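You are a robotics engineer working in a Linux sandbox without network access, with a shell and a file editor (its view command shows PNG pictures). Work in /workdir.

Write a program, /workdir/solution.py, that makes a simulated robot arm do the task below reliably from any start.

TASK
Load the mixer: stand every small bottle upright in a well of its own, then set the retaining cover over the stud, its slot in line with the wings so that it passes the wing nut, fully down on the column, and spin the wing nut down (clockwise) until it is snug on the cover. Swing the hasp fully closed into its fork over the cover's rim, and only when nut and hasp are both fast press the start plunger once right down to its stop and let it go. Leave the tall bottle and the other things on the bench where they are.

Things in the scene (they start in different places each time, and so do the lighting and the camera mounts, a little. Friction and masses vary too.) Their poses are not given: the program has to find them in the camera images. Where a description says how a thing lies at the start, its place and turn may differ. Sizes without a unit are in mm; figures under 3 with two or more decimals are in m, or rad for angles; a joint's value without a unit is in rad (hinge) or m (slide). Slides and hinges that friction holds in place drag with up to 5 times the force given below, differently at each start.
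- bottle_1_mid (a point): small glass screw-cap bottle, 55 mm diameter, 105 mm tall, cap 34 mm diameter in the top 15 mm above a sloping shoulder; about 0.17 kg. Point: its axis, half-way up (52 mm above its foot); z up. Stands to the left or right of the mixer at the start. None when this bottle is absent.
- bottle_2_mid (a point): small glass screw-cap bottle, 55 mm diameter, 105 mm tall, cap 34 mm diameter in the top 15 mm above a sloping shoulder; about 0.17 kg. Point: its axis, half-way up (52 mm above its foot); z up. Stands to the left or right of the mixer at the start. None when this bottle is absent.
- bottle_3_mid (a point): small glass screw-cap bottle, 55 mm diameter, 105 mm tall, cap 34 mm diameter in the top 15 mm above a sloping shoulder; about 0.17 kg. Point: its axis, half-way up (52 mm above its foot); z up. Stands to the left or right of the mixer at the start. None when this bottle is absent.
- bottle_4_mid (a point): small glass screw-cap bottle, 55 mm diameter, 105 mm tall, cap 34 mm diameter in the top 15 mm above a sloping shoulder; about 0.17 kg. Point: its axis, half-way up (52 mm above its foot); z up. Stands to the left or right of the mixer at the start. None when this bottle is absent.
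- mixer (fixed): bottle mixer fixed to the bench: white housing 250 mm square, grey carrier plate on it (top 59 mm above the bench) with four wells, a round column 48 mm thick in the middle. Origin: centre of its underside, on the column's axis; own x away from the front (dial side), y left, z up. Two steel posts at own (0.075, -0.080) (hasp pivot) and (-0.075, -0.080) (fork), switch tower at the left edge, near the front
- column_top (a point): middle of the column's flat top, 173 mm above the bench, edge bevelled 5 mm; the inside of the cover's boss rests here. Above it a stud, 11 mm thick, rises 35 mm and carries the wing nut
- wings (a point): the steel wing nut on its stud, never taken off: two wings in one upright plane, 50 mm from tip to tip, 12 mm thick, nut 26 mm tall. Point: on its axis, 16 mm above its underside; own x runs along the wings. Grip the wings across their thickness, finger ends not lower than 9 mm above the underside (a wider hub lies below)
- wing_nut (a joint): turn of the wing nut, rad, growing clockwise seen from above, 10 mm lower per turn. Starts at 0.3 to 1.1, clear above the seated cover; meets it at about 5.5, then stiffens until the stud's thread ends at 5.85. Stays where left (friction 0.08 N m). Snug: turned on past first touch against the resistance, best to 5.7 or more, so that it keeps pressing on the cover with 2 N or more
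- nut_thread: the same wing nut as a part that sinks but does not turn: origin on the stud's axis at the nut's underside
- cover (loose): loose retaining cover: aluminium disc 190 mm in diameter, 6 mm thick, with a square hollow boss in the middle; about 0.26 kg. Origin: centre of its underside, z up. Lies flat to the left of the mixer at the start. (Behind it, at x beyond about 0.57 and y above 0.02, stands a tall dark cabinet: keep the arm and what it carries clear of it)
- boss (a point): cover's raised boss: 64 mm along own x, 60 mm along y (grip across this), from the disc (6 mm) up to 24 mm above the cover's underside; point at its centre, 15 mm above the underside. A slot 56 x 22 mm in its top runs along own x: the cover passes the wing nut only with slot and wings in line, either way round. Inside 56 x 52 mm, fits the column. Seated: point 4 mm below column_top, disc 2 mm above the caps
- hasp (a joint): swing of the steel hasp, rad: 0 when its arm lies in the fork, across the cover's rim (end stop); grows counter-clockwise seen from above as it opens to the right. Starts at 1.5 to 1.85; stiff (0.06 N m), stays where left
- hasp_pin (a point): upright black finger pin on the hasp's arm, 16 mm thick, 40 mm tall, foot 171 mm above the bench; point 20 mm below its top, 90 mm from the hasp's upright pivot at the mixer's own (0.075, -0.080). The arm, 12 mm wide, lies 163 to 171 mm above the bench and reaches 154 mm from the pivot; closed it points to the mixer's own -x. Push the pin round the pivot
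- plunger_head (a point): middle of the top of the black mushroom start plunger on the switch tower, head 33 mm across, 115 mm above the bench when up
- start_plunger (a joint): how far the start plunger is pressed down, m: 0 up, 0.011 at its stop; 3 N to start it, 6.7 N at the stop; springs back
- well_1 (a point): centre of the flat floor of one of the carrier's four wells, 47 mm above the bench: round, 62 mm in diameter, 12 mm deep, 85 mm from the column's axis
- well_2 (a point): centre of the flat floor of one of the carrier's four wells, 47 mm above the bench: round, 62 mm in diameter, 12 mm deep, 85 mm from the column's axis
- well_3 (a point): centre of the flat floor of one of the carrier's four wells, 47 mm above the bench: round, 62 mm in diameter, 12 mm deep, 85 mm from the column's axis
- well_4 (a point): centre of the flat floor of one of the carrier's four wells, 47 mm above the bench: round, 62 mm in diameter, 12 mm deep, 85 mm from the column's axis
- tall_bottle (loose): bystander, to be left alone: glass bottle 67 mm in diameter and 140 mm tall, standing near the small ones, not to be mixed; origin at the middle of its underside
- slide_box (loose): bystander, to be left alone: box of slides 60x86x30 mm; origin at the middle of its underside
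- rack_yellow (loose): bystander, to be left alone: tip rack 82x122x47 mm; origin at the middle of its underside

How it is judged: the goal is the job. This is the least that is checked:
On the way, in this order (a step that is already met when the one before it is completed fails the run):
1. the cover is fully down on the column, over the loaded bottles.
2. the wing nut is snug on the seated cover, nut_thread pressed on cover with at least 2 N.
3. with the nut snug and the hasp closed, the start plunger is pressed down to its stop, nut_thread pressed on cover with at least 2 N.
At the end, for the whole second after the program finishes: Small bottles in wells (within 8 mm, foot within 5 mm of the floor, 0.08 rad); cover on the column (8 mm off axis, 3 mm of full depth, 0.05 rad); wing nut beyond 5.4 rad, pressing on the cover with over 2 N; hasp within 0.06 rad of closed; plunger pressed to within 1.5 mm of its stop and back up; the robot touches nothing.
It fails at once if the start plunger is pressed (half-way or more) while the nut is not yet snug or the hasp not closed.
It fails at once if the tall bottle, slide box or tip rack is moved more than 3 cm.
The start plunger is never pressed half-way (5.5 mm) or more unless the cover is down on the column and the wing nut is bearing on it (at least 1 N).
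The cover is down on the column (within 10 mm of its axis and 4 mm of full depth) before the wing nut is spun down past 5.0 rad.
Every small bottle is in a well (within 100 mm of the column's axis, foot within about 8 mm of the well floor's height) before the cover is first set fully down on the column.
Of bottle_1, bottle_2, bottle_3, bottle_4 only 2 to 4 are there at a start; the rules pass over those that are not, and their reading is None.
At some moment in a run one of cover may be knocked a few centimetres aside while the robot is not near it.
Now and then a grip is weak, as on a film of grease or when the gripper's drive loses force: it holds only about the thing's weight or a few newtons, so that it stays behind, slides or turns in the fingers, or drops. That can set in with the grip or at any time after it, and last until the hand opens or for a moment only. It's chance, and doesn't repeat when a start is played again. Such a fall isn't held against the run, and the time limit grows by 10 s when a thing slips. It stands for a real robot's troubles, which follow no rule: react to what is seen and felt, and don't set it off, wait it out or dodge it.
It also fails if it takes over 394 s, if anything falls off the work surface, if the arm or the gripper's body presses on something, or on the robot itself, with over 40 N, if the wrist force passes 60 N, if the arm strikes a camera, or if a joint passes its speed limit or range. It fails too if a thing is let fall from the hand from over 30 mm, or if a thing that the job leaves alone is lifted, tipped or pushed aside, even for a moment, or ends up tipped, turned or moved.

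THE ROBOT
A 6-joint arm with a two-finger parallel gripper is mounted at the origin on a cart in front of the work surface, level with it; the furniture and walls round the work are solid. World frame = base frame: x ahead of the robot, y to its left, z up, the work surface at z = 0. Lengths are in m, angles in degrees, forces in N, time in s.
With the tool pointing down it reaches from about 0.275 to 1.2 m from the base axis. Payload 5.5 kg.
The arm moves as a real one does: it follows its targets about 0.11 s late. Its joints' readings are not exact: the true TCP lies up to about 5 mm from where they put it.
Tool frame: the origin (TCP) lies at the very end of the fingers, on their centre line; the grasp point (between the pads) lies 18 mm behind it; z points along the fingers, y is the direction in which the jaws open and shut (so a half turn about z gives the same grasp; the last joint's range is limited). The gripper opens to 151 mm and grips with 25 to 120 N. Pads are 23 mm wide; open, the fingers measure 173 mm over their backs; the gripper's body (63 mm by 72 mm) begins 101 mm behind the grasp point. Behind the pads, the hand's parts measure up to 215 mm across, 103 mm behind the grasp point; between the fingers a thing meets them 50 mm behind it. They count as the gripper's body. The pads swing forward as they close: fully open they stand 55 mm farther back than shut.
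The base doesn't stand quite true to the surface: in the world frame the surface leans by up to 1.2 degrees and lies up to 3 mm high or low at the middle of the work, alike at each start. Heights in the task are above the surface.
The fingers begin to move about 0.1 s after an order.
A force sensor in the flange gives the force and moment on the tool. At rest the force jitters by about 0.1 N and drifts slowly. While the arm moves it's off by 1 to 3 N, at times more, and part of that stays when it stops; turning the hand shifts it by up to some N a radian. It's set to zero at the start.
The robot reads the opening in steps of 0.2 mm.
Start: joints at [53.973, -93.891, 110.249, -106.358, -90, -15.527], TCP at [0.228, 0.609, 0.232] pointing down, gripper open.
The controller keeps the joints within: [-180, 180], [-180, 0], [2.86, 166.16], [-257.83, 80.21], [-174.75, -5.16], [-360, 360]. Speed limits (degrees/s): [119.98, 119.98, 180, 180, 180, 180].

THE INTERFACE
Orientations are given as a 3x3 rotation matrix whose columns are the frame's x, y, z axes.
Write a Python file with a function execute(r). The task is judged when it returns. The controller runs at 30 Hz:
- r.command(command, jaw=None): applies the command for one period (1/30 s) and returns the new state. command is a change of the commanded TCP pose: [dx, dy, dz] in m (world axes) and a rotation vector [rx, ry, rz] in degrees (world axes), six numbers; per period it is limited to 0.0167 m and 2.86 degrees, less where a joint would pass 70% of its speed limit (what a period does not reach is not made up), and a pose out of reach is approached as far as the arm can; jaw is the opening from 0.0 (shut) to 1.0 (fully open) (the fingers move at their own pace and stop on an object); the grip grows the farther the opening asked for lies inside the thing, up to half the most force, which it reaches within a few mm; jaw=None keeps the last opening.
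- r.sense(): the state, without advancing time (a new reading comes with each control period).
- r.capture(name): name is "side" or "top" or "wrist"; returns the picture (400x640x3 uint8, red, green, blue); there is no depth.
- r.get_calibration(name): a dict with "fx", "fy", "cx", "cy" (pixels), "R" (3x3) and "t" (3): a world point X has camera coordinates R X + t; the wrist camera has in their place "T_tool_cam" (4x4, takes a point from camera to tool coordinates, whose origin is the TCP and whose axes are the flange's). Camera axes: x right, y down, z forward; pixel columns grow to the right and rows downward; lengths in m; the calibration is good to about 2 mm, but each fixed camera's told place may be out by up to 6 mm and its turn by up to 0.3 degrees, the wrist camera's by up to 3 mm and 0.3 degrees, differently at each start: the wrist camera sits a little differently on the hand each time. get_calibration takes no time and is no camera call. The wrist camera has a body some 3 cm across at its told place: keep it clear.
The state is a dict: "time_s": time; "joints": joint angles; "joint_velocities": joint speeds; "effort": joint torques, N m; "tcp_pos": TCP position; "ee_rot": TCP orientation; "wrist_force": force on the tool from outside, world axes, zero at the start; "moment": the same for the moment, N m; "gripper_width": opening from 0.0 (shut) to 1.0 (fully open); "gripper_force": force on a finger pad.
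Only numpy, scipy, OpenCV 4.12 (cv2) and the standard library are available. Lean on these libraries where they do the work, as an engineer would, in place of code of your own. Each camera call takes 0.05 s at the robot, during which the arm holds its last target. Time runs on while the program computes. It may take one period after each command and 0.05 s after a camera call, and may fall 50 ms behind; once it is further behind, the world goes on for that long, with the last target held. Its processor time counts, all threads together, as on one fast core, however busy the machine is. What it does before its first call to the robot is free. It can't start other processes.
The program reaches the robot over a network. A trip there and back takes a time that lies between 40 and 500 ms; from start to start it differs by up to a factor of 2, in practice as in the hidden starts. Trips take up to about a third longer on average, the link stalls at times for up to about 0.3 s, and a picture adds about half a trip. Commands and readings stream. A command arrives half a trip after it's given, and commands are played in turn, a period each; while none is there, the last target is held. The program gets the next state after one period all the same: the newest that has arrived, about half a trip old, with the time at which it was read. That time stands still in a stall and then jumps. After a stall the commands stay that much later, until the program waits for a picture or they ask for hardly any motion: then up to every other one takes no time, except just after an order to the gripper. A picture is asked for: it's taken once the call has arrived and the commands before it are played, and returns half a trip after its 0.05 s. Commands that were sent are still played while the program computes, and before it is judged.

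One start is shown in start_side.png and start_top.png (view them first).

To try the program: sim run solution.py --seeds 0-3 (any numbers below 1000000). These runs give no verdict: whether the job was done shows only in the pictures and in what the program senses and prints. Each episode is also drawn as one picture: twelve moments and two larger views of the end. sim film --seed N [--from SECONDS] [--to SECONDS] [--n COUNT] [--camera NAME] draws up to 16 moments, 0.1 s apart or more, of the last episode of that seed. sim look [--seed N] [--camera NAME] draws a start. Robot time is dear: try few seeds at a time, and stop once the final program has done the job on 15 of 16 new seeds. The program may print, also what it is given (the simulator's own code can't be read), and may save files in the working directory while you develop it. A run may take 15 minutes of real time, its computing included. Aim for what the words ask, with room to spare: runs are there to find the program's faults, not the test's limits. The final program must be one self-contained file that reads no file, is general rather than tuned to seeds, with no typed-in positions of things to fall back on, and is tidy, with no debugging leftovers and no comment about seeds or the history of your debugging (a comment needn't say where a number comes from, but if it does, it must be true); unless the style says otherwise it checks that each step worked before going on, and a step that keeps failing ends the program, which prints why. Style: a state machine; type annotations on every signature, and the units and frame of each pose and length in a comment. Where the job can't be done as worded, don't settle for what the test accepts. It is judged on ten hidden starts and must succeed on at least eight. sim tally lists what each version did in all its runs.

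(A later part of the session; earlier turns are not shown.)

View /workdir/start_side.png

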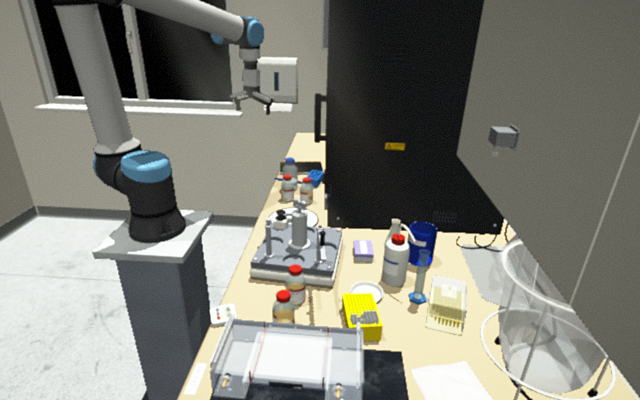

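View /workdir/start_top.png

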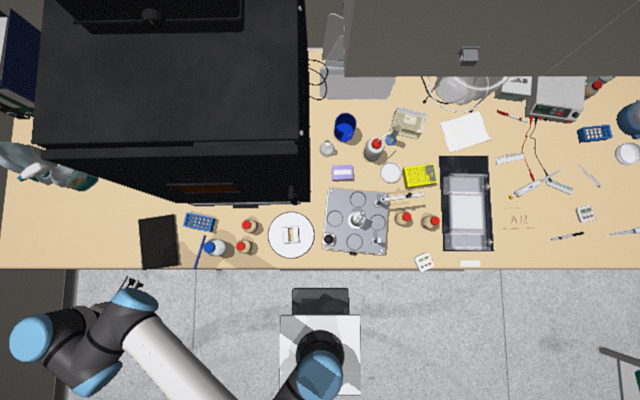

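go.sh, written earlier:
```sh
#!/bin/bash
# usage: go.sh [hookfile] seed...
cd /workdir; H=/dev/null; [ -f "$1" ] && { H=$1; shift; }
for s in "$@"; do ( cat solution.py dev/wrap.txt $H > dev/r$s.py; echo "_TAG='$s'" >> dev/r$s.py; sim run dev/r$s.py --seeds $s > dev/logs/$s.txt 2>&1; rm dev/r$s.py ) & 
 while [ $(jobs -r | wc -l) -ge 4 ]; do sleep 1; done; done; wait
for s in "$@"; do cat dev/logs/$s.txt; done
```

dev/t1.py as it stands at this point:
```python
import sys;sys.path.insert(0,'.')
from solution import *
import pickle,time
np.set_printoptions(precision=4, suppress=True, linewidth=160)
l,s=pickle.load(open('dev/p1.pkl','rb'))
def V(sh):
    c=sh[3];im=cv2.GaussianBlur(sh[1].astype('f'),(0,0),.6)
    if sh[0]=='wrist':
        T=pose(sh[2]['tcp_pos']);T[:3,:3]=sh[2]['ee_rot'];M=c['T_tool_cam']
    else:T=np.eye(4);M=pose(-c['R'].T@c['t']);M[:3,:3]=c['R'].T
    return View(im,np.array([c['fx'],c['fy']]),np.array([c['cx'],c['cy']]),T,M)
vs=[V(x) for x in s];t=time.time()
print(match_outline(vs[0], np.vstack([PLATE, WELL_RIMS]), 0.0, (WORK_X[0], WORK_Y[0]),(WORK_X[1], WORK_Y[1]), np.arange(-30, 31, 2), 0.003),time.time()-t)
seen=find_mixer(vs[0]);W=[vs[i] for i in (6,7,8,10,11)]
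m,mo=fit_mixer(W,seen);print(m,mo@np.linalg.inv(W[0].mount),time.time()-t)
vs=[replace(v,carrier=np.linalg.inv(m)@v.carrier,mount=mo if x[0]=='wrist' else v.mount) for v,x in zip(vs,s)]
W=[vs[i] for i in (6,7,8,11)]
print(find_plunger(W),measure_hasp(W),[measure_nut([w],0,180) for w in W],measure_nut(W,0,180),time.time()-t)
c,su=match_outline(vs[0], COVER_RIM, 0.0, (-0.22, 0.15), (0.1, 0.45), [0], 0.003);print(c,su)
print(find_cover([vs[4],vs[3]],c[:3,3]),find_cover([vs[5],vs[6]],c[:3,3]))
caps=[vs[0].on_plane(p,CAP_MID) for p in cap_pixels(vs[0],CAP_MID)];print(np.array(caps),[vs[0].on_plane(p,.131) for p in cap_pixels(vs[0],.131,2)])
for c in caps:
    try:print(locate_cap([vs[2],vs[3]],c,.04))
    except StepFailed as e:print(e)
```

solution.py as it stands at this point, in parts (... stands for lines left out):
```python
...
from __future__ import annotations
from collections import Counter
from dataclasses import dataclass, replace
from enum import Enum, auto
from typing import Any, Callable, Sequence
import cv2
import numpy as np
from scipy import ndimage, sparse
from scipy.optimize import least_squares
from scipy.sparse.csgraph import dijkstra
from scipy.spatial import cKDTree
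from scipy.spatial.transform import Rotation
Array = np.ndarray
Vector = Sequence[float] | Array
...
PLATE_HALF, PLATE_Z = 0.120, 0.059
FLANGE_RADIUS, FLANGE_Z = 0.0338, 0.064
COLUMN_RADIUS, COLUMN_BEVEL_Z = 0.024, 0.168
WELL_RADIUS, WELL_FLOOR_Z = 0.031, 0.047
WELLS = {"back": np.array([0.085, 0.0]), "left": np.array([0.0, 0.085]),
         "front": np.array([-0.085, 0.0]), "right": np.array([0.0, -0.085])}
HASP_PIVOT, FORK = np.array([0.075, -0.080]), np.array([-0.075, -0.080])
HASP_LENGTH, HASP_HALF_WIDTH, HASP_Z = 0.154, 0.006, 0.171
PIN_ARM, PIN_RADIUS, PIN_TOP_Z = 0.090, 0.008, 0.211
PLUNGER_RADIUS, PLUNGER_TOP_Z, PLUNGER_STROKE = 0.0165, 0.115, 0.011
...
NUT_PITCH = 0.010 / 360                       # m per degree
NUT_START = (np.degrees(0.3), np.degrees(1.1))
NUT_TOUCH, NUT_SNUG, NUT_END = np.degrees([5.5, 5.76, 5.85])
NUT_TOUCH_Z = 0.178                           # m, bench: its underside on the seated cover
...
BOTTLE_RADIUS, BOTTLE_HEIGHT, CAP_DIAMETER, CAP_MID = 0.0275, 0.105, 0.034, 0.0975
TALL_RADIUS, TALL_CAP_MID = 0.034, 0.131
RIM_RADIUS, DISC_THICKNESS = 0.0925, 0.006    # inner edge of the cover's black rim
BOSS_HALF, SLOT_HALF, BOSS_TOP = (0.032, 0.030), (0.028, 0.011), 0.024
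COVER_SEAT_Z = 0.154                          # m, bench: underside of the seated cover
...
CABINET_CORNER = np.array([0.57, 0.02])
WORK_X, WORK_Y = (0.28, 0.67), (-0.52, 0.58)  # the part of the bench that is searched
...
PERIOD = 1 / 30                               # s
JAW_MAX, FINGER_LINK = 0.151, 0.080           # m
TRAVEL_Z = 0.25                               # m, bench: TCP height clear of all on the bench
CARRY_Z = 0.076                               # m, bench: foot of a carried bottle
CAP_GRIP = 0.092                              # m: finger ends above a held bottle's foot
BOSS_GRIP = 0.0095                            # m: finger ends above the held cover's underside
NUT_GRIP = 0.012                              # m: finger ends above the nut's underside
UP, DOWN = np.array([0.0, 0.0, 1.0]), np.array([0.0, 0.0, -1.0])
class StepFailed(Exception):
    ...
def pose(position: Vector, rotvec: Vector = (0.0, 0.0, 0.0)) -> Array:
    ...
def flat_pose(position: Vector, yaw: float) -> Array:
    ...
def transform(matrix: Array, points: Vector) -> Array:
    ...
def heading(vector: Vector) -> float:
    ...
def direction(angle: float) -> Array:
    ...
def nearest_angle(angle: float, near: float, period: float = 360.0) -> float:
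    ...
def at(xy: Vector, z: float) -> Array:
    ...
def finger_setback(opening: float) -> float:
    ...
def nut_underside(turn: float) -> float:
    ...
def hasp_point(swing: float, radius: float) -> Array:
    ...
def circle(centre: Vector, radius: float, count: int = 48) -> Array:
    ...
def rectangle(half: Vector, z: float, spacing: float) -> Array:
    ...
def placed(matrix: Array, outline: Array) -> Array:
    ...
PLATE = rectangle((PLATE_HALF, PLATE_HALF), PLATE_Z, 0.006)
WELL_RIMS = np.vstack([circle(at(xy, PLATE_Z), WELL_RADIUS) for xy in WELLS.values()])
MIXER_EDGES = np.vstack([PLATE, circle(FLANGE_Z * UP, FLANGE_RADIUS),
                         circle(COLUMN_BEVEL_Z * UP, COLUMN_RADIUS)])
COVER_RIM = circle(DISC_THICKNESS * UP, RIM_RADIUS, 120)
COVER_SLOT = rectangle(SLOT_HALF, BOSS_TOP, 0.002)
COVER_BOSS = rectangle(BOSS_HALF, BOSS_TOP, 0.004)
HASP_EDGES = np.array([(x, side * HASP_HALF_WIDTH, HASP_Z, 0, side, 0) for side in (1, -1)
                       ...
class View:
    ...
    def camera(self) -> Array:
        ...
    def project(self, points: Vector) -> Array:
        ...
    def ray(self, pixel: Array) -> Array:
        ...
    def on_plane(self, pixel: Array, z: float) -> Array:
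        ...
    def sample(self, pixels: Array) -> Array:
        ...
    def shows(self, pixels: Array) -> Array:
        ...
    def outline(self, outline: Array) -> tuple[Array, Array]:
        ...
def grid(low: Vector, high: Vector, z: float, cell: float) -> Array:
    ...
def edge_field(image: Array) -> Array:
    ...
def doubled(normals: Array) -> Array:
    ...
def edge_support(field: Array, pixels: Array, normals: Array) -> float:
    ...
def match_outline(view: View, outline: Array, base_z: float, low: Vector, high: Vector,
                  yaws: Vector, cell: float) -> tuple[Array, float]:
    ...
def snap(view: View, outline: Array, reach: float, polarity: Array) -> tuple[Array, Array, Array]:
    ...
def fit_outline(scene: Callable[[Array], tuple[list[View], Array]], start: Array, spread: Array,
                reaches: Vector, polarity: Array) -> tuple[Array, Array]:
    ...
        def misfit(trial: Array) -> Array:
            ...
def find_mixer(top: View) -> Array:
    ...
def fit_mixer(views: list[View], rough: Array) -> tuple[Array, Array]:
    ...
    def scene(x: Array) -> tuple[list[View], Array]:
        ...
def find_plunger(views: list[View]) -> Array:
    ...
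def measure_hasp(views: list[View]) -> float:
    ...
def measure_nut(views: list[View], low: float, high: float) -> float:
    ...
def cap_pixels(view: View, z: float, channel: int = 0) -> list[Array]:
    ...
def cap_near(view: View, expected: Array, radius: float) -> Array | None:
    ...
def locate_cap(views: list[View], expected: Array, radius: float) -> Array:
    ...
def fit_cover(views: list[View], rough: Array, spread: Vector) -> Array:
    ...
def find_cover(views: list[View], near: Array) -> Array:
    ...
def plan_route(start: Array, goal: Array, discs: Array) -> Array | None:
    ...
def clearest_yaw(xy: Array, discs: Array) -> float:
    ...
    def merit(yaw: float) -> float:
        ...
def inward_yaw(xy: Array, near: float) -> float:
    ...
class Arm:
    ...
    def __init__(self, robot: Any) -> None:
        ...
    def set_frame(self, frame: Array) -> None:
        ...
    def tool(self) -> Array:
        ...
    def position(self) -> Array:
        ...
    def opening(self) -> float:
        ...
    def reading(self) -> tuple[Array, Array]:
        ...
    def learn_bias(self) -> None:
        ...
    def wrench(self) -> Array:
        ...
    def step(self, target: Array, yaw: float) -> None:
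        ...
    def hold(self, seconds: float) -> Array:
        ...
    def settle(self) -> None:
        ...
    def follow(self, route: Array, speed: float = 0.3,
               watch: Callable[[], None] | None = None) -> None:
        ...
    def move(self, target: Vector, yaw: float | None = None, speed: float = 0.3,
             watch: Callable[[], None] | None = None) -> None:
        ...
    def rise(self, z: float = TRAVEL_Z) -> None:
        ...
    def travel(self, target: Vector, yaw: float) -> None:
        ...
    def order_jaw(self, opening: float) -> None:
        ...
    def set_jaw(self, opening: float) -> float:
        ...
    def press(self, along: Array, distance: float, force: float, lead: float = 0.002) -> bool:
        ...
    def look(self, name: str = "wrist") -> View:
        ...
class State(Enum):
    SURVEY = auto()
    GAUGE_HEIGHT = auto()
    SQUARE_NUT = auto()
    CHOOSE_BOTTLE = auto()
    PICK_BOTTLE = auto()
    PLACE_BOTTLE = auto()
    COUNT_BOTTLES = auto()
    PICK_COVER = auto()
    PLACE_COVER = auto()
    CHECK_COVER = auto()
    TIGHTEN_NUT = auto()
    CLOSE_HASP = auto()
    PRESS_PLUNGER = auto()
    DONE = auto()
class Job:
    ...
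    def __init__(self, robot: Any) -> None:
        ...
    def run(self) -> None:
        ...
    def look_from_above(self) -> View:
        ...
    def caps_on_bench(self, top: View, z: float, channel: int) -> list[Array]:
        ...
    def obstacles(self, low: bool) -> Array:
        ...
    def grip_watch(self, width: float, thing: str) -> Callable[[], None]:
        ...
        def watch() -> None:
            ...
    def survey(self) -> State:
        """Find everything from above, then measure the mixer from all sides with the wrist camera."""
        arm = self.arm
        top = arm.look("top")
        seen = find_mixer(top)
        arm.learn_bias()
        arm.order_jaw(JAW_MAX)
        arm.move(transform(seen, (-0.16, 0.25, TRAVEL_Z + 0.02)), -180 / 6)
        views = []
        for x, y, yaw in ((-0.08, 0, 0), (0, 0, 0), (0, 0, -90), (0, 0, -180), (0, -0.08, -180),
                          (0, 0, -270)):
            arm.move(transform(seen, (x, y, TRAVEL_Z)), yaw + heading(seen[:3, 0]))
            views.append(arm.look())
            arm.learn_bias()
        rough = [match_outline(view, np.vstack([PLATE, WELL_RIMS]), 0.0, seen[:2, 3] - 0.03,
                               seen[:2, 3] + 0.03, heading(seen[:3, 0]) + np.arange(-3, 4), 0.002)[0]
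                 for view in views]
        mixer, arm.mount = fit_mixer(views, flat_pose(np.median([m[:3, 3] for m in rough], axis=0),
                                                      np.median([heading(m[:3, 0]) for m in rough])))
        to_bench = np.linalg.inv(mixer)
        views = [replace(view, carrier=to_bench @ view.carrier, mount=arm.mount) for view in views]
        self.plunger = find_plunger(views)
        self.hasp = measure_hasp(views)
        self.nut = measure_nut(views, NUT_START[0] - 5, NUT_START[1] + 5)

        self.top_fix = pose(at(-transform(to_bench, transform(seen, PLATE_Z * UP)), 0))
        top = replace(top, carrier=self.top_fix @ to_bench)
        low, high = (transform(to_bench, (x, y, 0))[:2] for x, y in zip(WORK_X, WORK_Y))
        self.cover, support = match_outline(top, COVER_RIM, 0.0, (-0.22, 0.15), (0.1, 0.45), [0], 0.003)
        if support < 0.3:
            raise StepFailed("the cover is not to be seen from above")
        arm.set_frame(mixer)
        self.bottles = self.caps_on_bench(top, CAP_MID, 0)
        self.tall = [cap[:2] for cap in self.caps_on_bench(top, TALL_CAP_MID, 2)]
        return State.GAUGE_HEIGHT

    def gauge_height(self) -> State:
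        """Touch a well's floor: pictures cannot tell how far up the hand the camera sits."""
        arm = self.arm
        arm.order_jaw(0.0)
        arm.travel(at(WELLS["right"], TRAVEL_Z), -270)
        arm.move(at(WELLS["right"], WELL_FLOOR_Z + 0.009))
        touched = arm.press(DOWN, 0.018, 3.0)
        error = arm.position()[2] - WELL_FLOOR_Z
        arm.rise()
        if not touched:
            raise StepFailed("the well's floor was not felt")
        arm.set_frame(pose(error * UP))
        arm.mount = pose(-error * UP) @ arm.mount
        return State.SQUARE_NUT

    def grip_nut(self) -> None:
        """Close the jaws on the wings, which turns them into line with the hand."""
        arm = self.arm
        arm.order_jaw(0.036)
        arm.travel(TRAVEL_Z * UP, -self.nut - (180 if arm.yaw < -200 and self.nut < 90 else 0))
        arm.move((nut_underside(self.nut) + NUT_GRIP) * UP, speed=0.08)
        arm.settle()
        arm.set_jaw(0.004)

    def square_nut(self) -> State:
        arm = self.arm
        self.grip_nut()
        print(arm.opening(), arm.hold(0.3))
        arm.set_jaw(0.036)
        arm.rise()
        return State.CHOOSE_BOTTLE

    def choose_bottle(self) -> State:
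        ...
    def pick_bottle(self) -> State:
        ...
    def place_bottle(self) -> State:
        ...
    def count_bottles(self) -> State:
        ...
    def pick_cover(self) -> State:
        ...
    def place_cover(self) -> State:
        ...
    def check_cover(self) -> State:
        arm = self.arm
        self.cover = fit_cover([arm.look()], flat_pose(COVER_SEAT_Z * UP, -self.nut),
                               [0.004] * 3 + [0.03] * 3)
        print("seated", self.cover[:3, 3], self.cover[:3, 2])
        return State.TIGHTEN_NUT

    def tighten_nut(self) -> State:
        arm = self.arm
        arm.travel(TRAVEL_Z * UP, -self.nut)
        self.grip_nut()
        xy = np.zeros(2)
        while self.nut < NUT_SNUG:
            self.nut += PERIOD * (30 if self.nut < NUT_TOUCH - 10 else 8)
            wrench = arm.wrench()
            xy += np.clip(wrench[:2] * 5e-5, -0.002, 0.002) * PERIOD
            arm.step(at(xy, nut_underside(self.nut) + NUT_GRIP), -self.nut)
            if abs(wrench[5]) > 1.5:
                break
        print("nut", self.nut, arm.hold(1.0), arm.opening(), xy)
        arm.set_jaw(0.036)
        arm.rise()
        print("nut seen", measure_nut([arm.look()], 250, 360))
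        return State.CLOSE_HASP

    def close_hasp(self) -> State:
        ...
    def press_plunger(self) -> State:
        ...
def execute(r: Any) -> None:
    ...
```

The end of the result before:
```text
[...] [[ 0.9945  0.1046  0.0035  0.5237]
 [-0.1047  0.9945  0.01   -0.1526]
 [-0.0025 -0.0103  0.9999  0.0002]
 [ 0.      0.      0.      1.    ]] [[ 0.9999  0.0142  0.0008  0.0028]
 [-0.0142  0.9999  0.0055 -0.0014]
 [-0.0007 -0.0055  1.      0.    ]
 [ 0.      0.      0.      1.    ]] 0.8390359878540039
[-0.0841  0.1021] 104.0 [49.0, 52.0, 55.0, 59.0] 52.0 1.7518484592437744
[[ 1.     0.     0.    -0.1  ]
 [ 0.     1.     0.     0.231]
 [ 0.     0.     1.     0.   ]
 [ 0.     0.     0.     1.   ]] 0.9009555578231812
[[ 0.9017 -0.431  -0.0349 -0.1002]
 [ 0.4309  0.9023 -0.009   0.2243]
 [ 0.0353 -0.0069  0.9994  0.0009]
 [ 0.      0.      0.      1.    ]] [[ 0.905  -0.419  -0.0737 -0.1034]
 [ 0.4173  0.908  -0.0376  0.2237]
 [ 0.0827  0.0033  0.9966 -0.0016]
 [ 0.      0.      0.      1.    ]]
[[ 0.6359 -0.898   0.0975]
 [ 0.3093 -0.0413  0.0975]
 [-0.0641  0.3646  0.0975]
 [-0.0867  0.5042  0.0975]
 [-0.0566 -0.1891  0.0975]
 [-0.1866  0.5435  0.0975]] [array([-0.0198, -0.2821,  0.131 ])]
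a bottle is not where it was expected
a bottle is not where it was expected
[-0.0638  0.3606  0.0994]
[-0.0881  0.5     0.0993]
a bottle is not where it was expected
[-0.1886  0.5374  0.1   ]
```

```bash
cd /workdir; cat >> dev/t1.py <<'E'
W=[vs[i] for i in (3,4,5,6,7,9)]
c=flat_pose((-.101,.224,0),25.5)
for pol,r0 in((-1,.0925),(1,.096)):
  x,on=fit_outline(lambda v:(W,placed(c@pose(v[:3],[v[3],v[4],0]),circle(.006*UP,r0+v[5],120))),np.zeros(6),np.array([.01]*3+[.02]*2+[.005]),(6,3,2,2),np.full(120,pol));print(x,on.mean())
ims=[]
for v in W:
    im=cv2.resize(np.clip(v.image,0,255).astype('u1')[...,::-1],None,fx=3,fy=3,interpolation=cv2.INTER_CUBIC)
    for p in v.project(placed(c,np.vstack([COVER_RIM,COVER_SLOT,COVER_BOSS]))[:,:3]):cv2.circle(im,tuple(((p+.5)*3).astype(int)),1,(0,0,255),-1)
    u=(v.project(c[:3,3])*3).astype(int);ims.append(np.pad(im,((320,320),(320,320),(0,0)))[u[1]:u[1]+640,u[0]:u[0]+640])
cv2.imwrite('/tmp/a.png',np.vstack([np.hstack(ims[:3]),np.hstack(ims[3:])]))
E
python3 dev/t1.py | tail -2
```

View /tmp/a.png

```text
[-0.0022  0.0011  0.0026 -0.0264  0.0701 -0.0015] 0.5152777777777777
[ 0.0006  0.0006 -0.0001 -0.015   0.0021 -0.0005] 0.4847222222222222
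```

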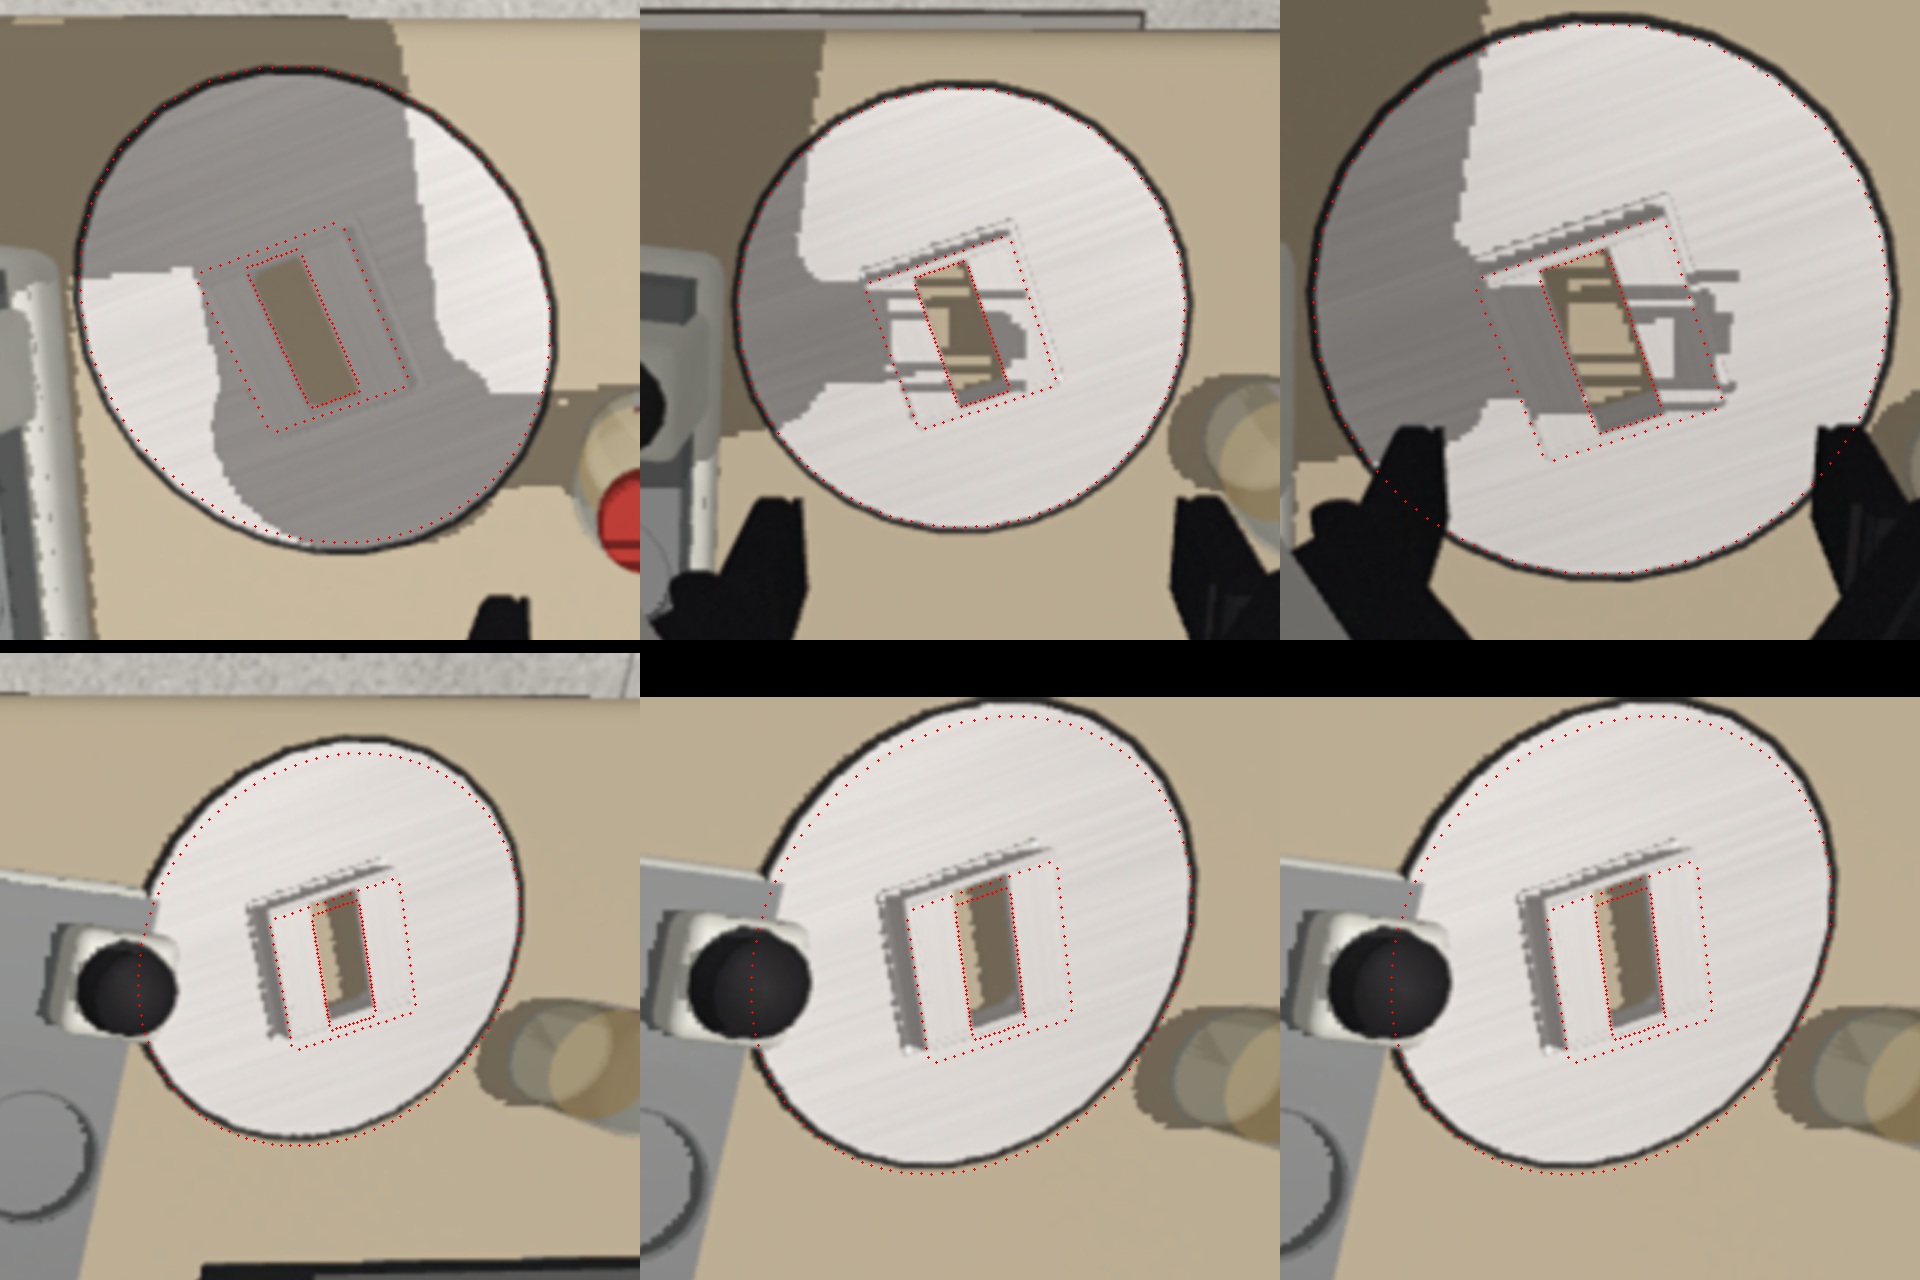

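```bash
cd /workdir; sed -i 's/for i in (6,7,8,10,11)/for i in (4,6,7,8,10,11)/; s/c=flat_pose((-.101,.224,0),25.5)/c=flat_pose((-.105,.223,0),26.5)/' dev/t1.py; python3 dev/t1.py | tail -n +5
```

```text
[[ 0.9921  0.1251  0.0034  0.5236]
 [-0.1252  0.9921  0.0095 -0.1526]
 [-0.0022 -0.0098  0.9999  0.0004]
 [ 0.      0.      0.      1.    ]] [[ 1.     -0.0061  0.0015  0.0026]
 [ 0.0061  1.      0.0075 -0.0016]
 [-0.0015 -0.0075  1.      0.    ]
 [ 0.      0.      0.      1.    ]] 0.8778326511383057
[-0.0842  0.102 ] 103.5 [50.0, 52.0, 55.0, 59.0] 53.0 1.8286006450653076
[[ 1.     0.     0.    -0.106]
 [ 0.     1.     0.     0.228]
 [ 0.     0.     1.     0.   ]
 [ 0.     0.     0.     1.   ]] 0.9059836864471436
[[ 0.9031 -0.4293 -0.0029 -0.1055]
 [ 0.4293  0.9031  0.0028  0.2226]
 [ 0.0014 -0.0038  1.     -0.0007]
 [ 0.      0.      0.      1.    ]] [[ 0.9038 -0.428  -0.0067 -0.1057]
 [ 0.428   0.9038 -0.0008  0.2223]
 [ 0.0064 -0.0022  1.     -0.0012]
 [ 0.      0.      0.      1.    ]]
[[ 0.6545 -0.8848  0.0975]
 [ 0.3101 -0.0348  0.0975]
 [-0.0715  0.3632  0.0975]
 [-0.097   0.5022  0.0975]
 [-0.0525 -0.1901  0.0975]
 [-0.1977  0.5395  0.0975]] [array([-0.0139, -0.2823,  0.131 ])]
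a bottle is not where it was expected
a bottle is not where it was expected
[-0.0725  0.3579  0.1005]
[-0.0969  0.4965  0.1012]
a bottle is not where it was expected
[-0.1966  0.5342  0.1009]
[-0.0008 -0.0002 -0.0012 -0.0032 -0.002   0.0002] 0.9083333333333333
[-0.0008 -0.0004 -0.0018  0.0053 -0.0106 -0.0002] 0.888888888888889
```

```bash
cd /workdir; python3 - <<'E'
s=open('solution.py').read()
s=s.replace("""(-0.16, 0.25, TRAVEL_Z + 0.02)), -180 / 6)""","""(-0.14, 0.28, TRAVEL_Z)), -150)""")
s=s.replace("""((-0.08, 0, 0), (0, 0, 0), (0, 0, -90), (0, 0, -180), (0, -0.08, -180),
                          (0, 0, -270)):""","""((-0.03, 0.12, -180), (-0.03, -0.12, -180), (0, 0, -270), (0, 0, -180),
                          (0, 0, -90), (0, 0, 0)):""")
s=s.replace('''at(WELLS["right"], TRAVEL_Z), -270)''','''at(WELLS["front"], TRAVEL_Z), 0)''').replace('at(WELLS["right"], WELL_FLOOR_Z','at(WELLS["front"], WELL_FLOOR_Z')
s=s.replace("-self.nut - (180 if arm.yaw < -200 and self.nut < 90 else 0))","-self.nut)")
s=s.replace("        arm.rise()\n        if not touched","        print('gauge',error,self.nut,self.hasp,self.bottles)\n        arm.rise()\n        if not touched")
open('solution.py','w').write(s)
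E
time dev/go.sh 0
```

```text
seed 0: stopped at 23.57 s: the force at the wrist passed 60 N (23.57 s, 0.6 s of it while the program computed)
  peaks (forces smoothed over 0.04 s; joint_speed as a share of its limit): {'wrist_N': 60.83, 'joint_speed': 0.45}
  printed:
       0.0 s  SURVEY
      17.3 s  GAUGE_HEIGHT
    gauge 0.00033455199078814835 53.188733853924695 104.0 [array([-0.0764,  0.3585,  0.0975]), array([-0.102 ,  0.4976,  0.0975]), array([-0.0574, -0.1948,  0.0975]), array([-0.2027,  0.5347,  0.0975])]
              failed: the hand ran into something
      23.3 s  GAUGE_HEIGHT
              failed: the hand ran into something
      23.3 s  GAUGE_HEIGHT
              failed: the hand ran into something
      23.4 s  GAUGE_HEIGHT
              failed: the hand ran into something
    Giving up in GAUGE_HEIGHT: the hand ran into something
    END 23.425 plunger [-0.0847  0.103 ] tall [array([-0.0184, -0.2871])] frame [ 0.5236 -0.1526  0.0001] -7.220892199833797 delay 0.6
seed 0 drawn, picture: /workdir/pics/film_3_0.png
1 run

real	0m32.416s
user	0m0.038s
sys	0m0.027s
```

```bash
cd /workdir; cat > dev/tr.py <<'E'
import sys,pickle,numpy as np
np.set_printoptions(precision=1, suppress=True, linewidth=200,floatmode='fixed')
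log,views=pickle.load(open(f'dev/logs/{sys.argv[1]}.pkl','rb'));a,b=map(float,sys.argv[2:4]);k=int(sys.argv[4]) if len(sys.argv)>4 else 1
for t,y,j,s,F,B in [l for l in log if a<=l[3]['time_s']<=b][::k]:
    p=(s['tcp_pos']-F[:3,3])@F[:3,:3];R=F[:3,:3].T@s['ee_rot'];x=s['ee_rot'][:,0]
    w=((np.r_[s['wrist_force'],s['moment']]-np.r_[1,x[:2]]@B).reshape(2,3)@F[:3,:3])
    print(f"{s['time_s']:.2f}",t*1e3,f"{y:.1f}",p*1e3,f"{np.degrees(np.arctan2(R[1,0],R[0,0])):.1f} F",w[0],'M %.2f %.2f %.2f'%tuple(w[1]),f"jaw {j*151:.0f} {s['gripper_width']*151:.1f} {s['gripper_force']:.1f}")
E
python3 dev/tr.py 0 20.5 24 
```

```text
20.52 [-85.0   0.0  54.8] 0.0 [-85.0   0.0  55.6] -0.0 F [0.1 0.5 0.4] M 0.05 -0.01 -0.00 jaw 0 0.0 0.0
20.54 [-85.0   0.0  54.7] 0.0 [-85.0  -0.0  55.6] -0.0 F [0.1 0.5 0.5] M 0.05 -0.02 0.02 jaw 0 0.0 0.0
20.60 [-85.0   0.0  54.6] 0.0 [-85.0   0.0  55.4] -0.0 F [0.3 0.6 0.3] M 0.06 -0.01 0.00 jaw 0 -0.0 0.0
20.60 [-85.0   0.0  54.4] 0.0 [-85.0   0.0  55.4] -0.0 F [0.3 0.6 0.3] M 0.06 -0.01 0.00 jaw 0 -0.0 0.0
20.63 [-85.0   0.0  54.3] 0.0 [-85.0   0.0  55.3] -0.0 F [0.2 0.5 0.1] M 0.05 -0.01 -0.01 jaw 0 0.0 0.0
20.69 [-85.0   0.0  54.2] 0.0 [-85.0   0.0  55.1] -0.0 F [0.3 0.6 0.4] M 0.05 -0.01 0.01 jaw 0 -0.0 0.0
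20.73 [-85.0   0.0  54.1] 0.0 [-85.0   0.0  55.0] -0.0 F [-0.1  0.8  0.1] M 0.05 -0.02 -0.01 jaw 0 0.0 0.0
20.76 [-85.0   0.0  54.0] 0.0 [-85.0   0.0  54.9] -0.0 F [0.2 0.6 0.2] M 0.06 -0.02 -0.01 jaw 0 0.0 0.0
20.80 [-85.0   0.0  53.9] 0.0 [-85.0   0.0  54.7] -0.0 F [0.1 0.5 0.4] M 0.05 -0.01 0.01 jaw 0 0.0 0.0
20.82 [-85.0   0.0  53.8] 0.0 [-85.0   0.0  54.7] -0.0 F [-0.0  0.6  0.4] M 0.04 -0.00 -0.00 jaw 0 0.0 0.0
20.84 [-85.0   0.0  53.7] 0.0 [-85.0   0.0  54.6] -0.0 F [0.1 0.5 0.5] M 0.05 -0.01 0.01 jaw 0 0.0 0.0
20.89 [-85.0   0.0  53.6] 0.0 [-85.0   0.0  54.4] -0.0 F [-0.0  0.3  0.3] M 0.06 -0.01 0.01 jaw 0 0.0 0.0
20.93 [-85.0   0.0  53.4] 0.0 [-85.0  -0.0  54.3] -0.0 F [-0.3  0.6  0.1] M 0.05 -0.00 0.01 jaw 0 0.0 0.0
20.96 [-85.0   0.0  53.3] 0.0 [-85.0   0.0  54.2] -0.0 F [0.1 0.5 0.4] M 0.06 -0.00 0.00 jaw 0 0.0 0.0
20.99 [-85.0   0.0  53.2] 0.0 [-85.0   0.0  54.1] -0.0 F [-0.1  0.5  0.3] M 0.04 -0.00 0.01 jaw 0 0.0 0.0
21.02 [-85.0   0.0  53.1] 0.0 [-85.0   0.0  54.0] -0.0 F [-0.2  0.7  0.4] M 0.05 -0.01 0.01 jaw 0 0.0 0.0
21.06 [-85.0   0.0  53.0] 0.0 [-85.0   0.0  53.9] -0.0 F [-0.1  0.4  0.4] M 0.05 -0.01 0.01 jaw 0 0.0 0.0
21.09 [-85.0   0.0  52.9] 0.0 [-85.0   0.0  53.8] 0.0 F [0.1 0.5 0.4] M 0.04 -0.01 -0.00 jaw 0 -0.0 0.0
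21.13 [-85.0   0.0  52.8] 0.0 [-85.0   0.0  53.6] -0.0 F [-0.1  0.7  0.2] M 0.04 -0.02 0.01 jaw 0 0.0 0.0
21.16 [-85.0   0.0  52.7] 0.0 [-85.0   0.0  53.5] -0.0 F [-0.0  0.5  0.3] M 0.05 -0.02 0.01 jaw 0 0.0 0.0
21.18 [-85.0   0.0  52.6] 0.0 [-85.0   0.0  53.5] 0.0 F [-0.2  0.7  0.5] M 0.05 -0.01 0.00 jaw 0 0.0 0.0
21.23 [-85.0   0.0  52.4] 0.0 [-85.0   0.0  53.3] -0.0 F [0.2 0.5 0.5] M 0.06 0.00 -0.00 jaw 0 0.0 0.0
21.26 [-85.0   0.0  52.3] 0.0 [-85.0   0.0  53.2] -0.0 F [0.0 0.5 0.5] M 0.06 -0.02 -0.00 jaw 0 0.0 0.0
21.28 [-85.0   0.0  52.2] 0.0 [-85.0   0.0  53.1] 0.0 F [-0.2  0.9  0.6] M 0.06 -0.00 0.00 jaw 0 0.0 0.0
21.32 [-85.0   0.0  52.1] 0.0 [-85.0   0.0  53.0] -0.0 F [-0.1  0.6  0.3] M 0.06 0.00 0.01 jaw 0 -0.0 0.0
21.36 [-85.0   0.0  52.0] 0.0 [-85.0   0.0  52.9] -0.0 F [-0.2  0.7  0.7] M 0.05 -0.01 0.00 jaw 0 0.0 0.0
21.39 [-85.0   0.0  51.9] 0.0 [-85.0   0.0  52.8] -0.0 F [-0.2  0.6  0.6] M 0.05 -0.00 0.01 jaw 0 0.0 0.0
21.42 [-85.0   0.0  51.8] 0.0 [-85.0   0.0  52.7] -0.0 F [-0.2  0.8  0.6] M 0.06 -0.01 0.02 jaw 0 -0.0 0.0
21.46 [-85.0   0.0  51.7] 0.0 [-85.0   0.0  52.5] -0.0 F [-0.2  1.0  0.2] M 0.07 -0.01 0.01 jaw 0 -0.0 0.0
21.49 [-85.0   0.0  51.6] 0.0 [-85.0   0.0  52.4] -0.0 F [-0.3  0.8  0.3] M 0.07 -0.00 0.01 jaw 0 0.0 0.0
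21.53 [-85.0   0.0  51.4] 0.0 [-85.0   0.0  52.3] -0.0 F [-0.3  0.9  0.4] M 0.06 -0.00 0.01 jaw 0 -0.0 0.0
21.57 [-85.0   0.0  51.3] 0.0 [-85.0   0.0  52.2] -0.0 F [0.1 1.0 0.1] M 0.05 -0.01 0.00 jaw 0 0.0 0.0
21.59 [-85.0   0.0  51.2] 0.0 [-85.0   0.0  52.1] -0.0 F [-0.0  0.6  0.1] M 0.05 -0.02 -0.00 jaw 0 0.0 0.0
21.62 [-85.0   0.0  51.1] 0.0 [-85.0   0.0  52.0] -0.0 F [-0.0  0.7  0.2] M 0.05 -0.01 -0.00 jaw 0 0.0 0.0
21.66 [-85.0   0.0  51.0] 0.0 [-85.0   0.0  51.9] -0.0 F [-0.1  0.9  0.0] M 0.05 0.00 0.02 jaw 0 -0.0 0.0
21.69 [-85.0   0.0  50.9] 0.0 [-85.0   0.0  51.8] -0.0 F [-0.2  0.8  0.3] M 0.07 -0.01 0.02 jaw 0 0.0 0.0
21.71 [-85.0   0.0  50.8] 0.0 [-85.0   0.0  51.7] -0.0 F [-0.1  0.7 -0.0] M 0.05 -0.00 0.01 jaw 0 0.0 0.0
21.76 [-85.0   0.0  50.7] 0.0 [-85.0   0.0  51.5] 0.0 F [-0.1  1.0  0.3] M 0.06 -0.02 0.00 jaw 0 0.0 0.0
21.79 [-85.0   0.0  50.6] 0.0 [-85.0   0.0  51.4] -0.0 F [0.0 1.1 0.3] M 0.06 -0.00 -0.00 jaw 0 0.0 0.0
21.82 [-85.0   0.0  50.4] 0.0 [-85.0   0.0  51.3] -0.0 F [0.3 0.8 0.2] M 0.06 -0.01 0.01 jaw 0 0.0 0.0
21.86 [-85.0   0.0  50.3] 0.0 [-85.0   0.0  51.2] -0.0 F [0.1 0.5 0.4] M 0.06 -0.01 0.00 jaw 0 -0.0 0.0
21.89 [-85.0   0.0  50.2] 0.0 [-85.0   0.0  51.1] -0.0 F [-0.1  0.6  0.2] M 0.05 -0.01 0.00 jaw 0 -0.0 0.0
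21.91 [-85.0   0.0  50.1] 0.0 [-85.0   0.0  51.0] -0.0 F [0.0 0.6 0.6] M 0.06 -0.01 -0.00 jaw 0 0.0 0.0
21.96 [-85.0   0.0  50.0] 0.0 [-85.0   0.0  50.9] -0.0 F [0.1 1.0 0.3] M 0.06 -0.01 0.01 jaw 0 0.0 0.0
22.00 [-85.0   0.0  49.9] 0.0 [-85.0   0.0  50.7] 0.0 F [-0.2  0.8  0.6] M 0.05 0.00 0.01 jaw 0 0.0 0.0
22.02 [-85.0   0.0  49.8] 0.0 [-85.0   0.0  50.7] -0.0 F [-0.0  0.7  0.3] M 0.05 0.00 0.01 jaw 0 0.0 0.0
22.03 [-85.0   0.0  49.7] 0.0 [-85.0   0.0  50.6] -0.0 F [-0.1  0.8  0.6] M 0.06 -0.01 0.00 jaw 0 -0.0 0.0
22.08 [-85.0   0.0  49.6] 0.0 [-85.0   0.0  50.5] -0.0 F [-0.1  0.6  0.5] M 0.06 -0.00 0.01 jaw 0 -0.0 0.0
22.11 [-85.0   0.0  49.4] 0.0 [-85.0   0.0  50.4] 0.0 F [-0.0  0.6  0.4] M 0.04 0.00 0.01 jaw 0 0.0 0.0
22.15 [-85.0   0.0  49.3] 0.0 [-85.0   0.0  50.2] -0.0 F [-0.3  0.7  0.2] M 0.05 -0.01 0.01 jaw 0 0.0 0.0
22.15 [-85.0   0.0  49.2] 0.0 [-85.0   0.0  50.2] -0.0 F [-0.3  0.7  0.2] M 0.05 -0.01 0.01 jaw 0 0.0 0.0
22.15 [-85.0   0.0  49.1] 0.0 [-85.0   0.0  50.2] -0.0 F [-0.3  0.7  0.2] M 0.05 -0.01 0.01 jaw 0 0.0 0.0
22.15 [-85.0   0.0  49.0] 0.0 [-85.0   0.0  50.2] -0.0 F [-0.3  0.7  0.2] M 0.05 -0.01 0.01 jaw 0 0.0 0.0
22.15 [-85.0   0.0  48.9] 0.0 [-85.0   0.0  50.2] -0.0 F [-0.3  0.7  0.2] M 0.05 -0.01 0.01 jaw 0 0.0 0.0
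22.15 [-85.0   0.0  48.8] 0.0 [-85.0   0.0  50.2] -0.0 F [-0.3  0.7  0.2] M 0.05 -0.01 0.01 jaw 0 0.0 0.0
22.36 [-85.0   0.0  48.7] 0.0 [-85.0   0.0  49.6] -0.0 F [-0.2  0.9  0.4] M 0.07 -0.01 0.01 jaw 0 0.0 0.0
22.39 [-85.0   0.0  48.6] 0.0 [-85.0   0.0  49.5] -0.0 F [-0.1  0.7  0.2] M 0.06 0.00 0.01 jaw 0 0.0 0.0
22.43 [-85.0   0.0  48.4] 0.0 [-85.0   0.0  49.5] -0.0 F [0.1 0.8 0.4] M 0.05 -0.00 0.00 jaw 0 0.0 0.0
22.46 [-85.0   0.0  48.3] 0.0 [-85.0   0.0  49.5] -0.0 F [-0.1  0.9  0.2] M 0.06 -0.01 0.02 jaw 0 0.0 0.0
22.49 [-85.0   0.0  48.2] 0.0 [-85.0   0.0  49.4] -0.0 F [-0.1  0.8  0.3] M 0.07 -0.01 -0.00 jaw 0 0.0 0.0
22.52 [-85.0   0.0  48.1] 0.0 [-85.0   0.0  49.4] -0.0 F [-0.0  0.8  0.4] M 0.06 -0.02 0.01 jaw 0 0.0 0.0
22.56 [-85.0   0.0  48.0] 0.0 [-85.0   0.0  49.4] 0.0 F [0.0 0.6 0.4] M 0.06 -0.00 -0.01 jaw 0 0.0 0.0
22.60 [-85.0   0.0  47.9] 0.0 [-85.0  -0.0  49.2] -0.0 F [-0.3  0.8  0.4] M 0.06 -0.00 -0.00 jaw 0 0.0 0.0
22.62 [-85.0   0.0  47.8] 0.0 [-85.0  -0.0  49.2] -0.0 F [-0.1  0.5  0.3] M 0.06 -0.02 -0.00 jaw 0 0.0 0.0
22.66 [-85.0   0.0  47.7] 0.0 [-85.0  -0.0  49.1] -0.0 F [-0.2  0.6  0.3] M 0.04 -0.01 0.01 jaw 0 0.0 0.0
22.69 [-85.0   0.0  47.6] 0.0 [-85.0   0.0  49.0] -0.0 F [-0.1  0.6  0.3] M 0.05 -0.01 -0.00 jaw 0 -0.0 0.0
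22.72 [-85.0   0.0  47.4] 0.0 [-85.0   0.0  48.9] -0.0 F [0.0 0.5 0.3] M 0.04 -0.01 0.01 jaw 0 0.0 0.0
22.74 [-85.0   0.0  47.3] 0.0 [-85.0  -0.0  48.8] -0.0 F [-0.0  0.5  0.4] M 0.05 -0.01 0.00 jaw 0 0.0 0.0
22.79 [-85.0   0.0  47.2] 0.0 [-85.0   0.0  48.6] -0.0 F [0.1 0.7 0.1] M 0.04 -0.01 0.00 jaw 0 0.0 0.0
22.82 [-85.0   0.0  47.1] 0.0 [-85.0   0.0  48.5] -0.0 F [0.0 1.2 0.1] M 0.05 -0.02 0.01 jaw 0 0.0 0.0
22.86 [-85.0   0.0  47.0] 0.0 [-85.0   0.0  48.4] -0.0 F [0.2 0.9 0.3] M 0.06 -0.00 0.00 jaw 0 0.0 0.0
22.88 [-85.0   0.0  46.9] 0.0 [-85.0   0.0  48.3] 0.0 F [0.0 0.9 0.2] M 0.05 -0.01 -0.00 jaw 0 -0.0 0.0
22.92 [-85.0   0.0  46.8] 0.0 [-85.0   0.0  48.2] -0.0 F [-0.0  0.8  0.5] M 0.05 -0.02 0.01 jaw 0 0.0 0.0
22.96 [-85.0   0.0  46.7] 0.0 [-85.0   0.0  48.1] -0.0 F [-0.3  0.8  0.2] M 0.05 -0.01 0.00 jaw 0 0.0 0.0
22.99 [-85.0   0.0  46.6] 0.0 [-85.0   0.0  48.0] -0.0 F [-0.1  0.7  0.3] M 0.05 -0.02 0.01 jaw 0 0.0 0.0
23.02 [-85.0   0.0  46.4] 0.0 [-85.0   0.0  47.9] -0.0 F [-0.1  0.6  0.6] M 0.04 -0.02 0.00 jaw 0 0.0 0.0
23.06 [-85.0   0.0  46.3] 0.0 [-85.0   0.0  47.7] -0.0 F [-0.2  0.3  0.5] M 0.04 -0.01 0.00 jaw 0 0.0 0.0
23.08 [-85.0   0.0  46.2] 0.0 [-85.0   0.0  47.7] -0.0 F [-0.1  0.4  0.4] M 0.04 -0.02 0.02 jaw 0 0.0 0.0
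23.12 [-85.0   0.0  46.1] 0.0 [-85.0   0.0  47.5] -0.0 F [-0.2  0.4  0.7] M 0.05 -0.01 0.01 jaw 0 0.0 0.0
23.14 [-85.0   0.0  46.0] 0.0 [-85.0   0.0  47.5] -0.0 F [-0.0  0.6  0.3] M 0.03 -0.00 -0.01 jaw 0 0.0 0.0
23.19 [-85.0   0.0  45.9] 0.0 [-85.0  -0.0  47.4] -0.0 F [-4.8  2.4  9.5] M 0.88 1.88 0.02 jaw 0 0.0 4.4
23.22 [-85.0   0.0  45.8] 0.0 [-85.0  -0.1  47.4] 0.0 F [-6.4  3.4 13.3] M 1.21 2.47 0.01 jaw 0 0.0 6.5
23.25 [-85.0   0.0  45.7] 0.0 [-85.0  -0.1  47.3] 0.0 F [-8.5  4.3 17.3] M 1.63 3.39 0.01 jaw 0 0.0 8.4
23.28 [-85.0   0.0  47.4] 0.0 [-84.9  -0.1  47.3] 0.0 F [-10.9   5.2  21.7] M 2.06 4.27 0.03 jaw 0 0.0 10.7
23.32 [-85.0   0.0  48.1] 0.0 [-84.9  -0.1  47.3] 0.0 F [-13.0   6.4  25.8] M 2.47 5.14 0.05 jaw 0 0.0 12.7
23.34 [-84.9  -0.1  47.3] 0.0 [-84.9  -0.1  47.3] 0.0 F [-14.5   7.1  29.0] M 2.77 5.80 0.03 jaw 0 0.0 14.3
23.39 [-84.9  -0.1  47.3] 0.0 [-84.9  -0.2  47.3] 0.0 F [-18.0   8.7  35.1] M 3.41 7.11 0.05 jaw 0 0.0 17.4
23.43 [-84.9  -0.2  47.3] 0.0 [-84.9  -0.2  47.2] 0.0 F [-19.9   9.6  39.5] M 3.82 7.99 0.05 jaw 0 0.0 19.5
```

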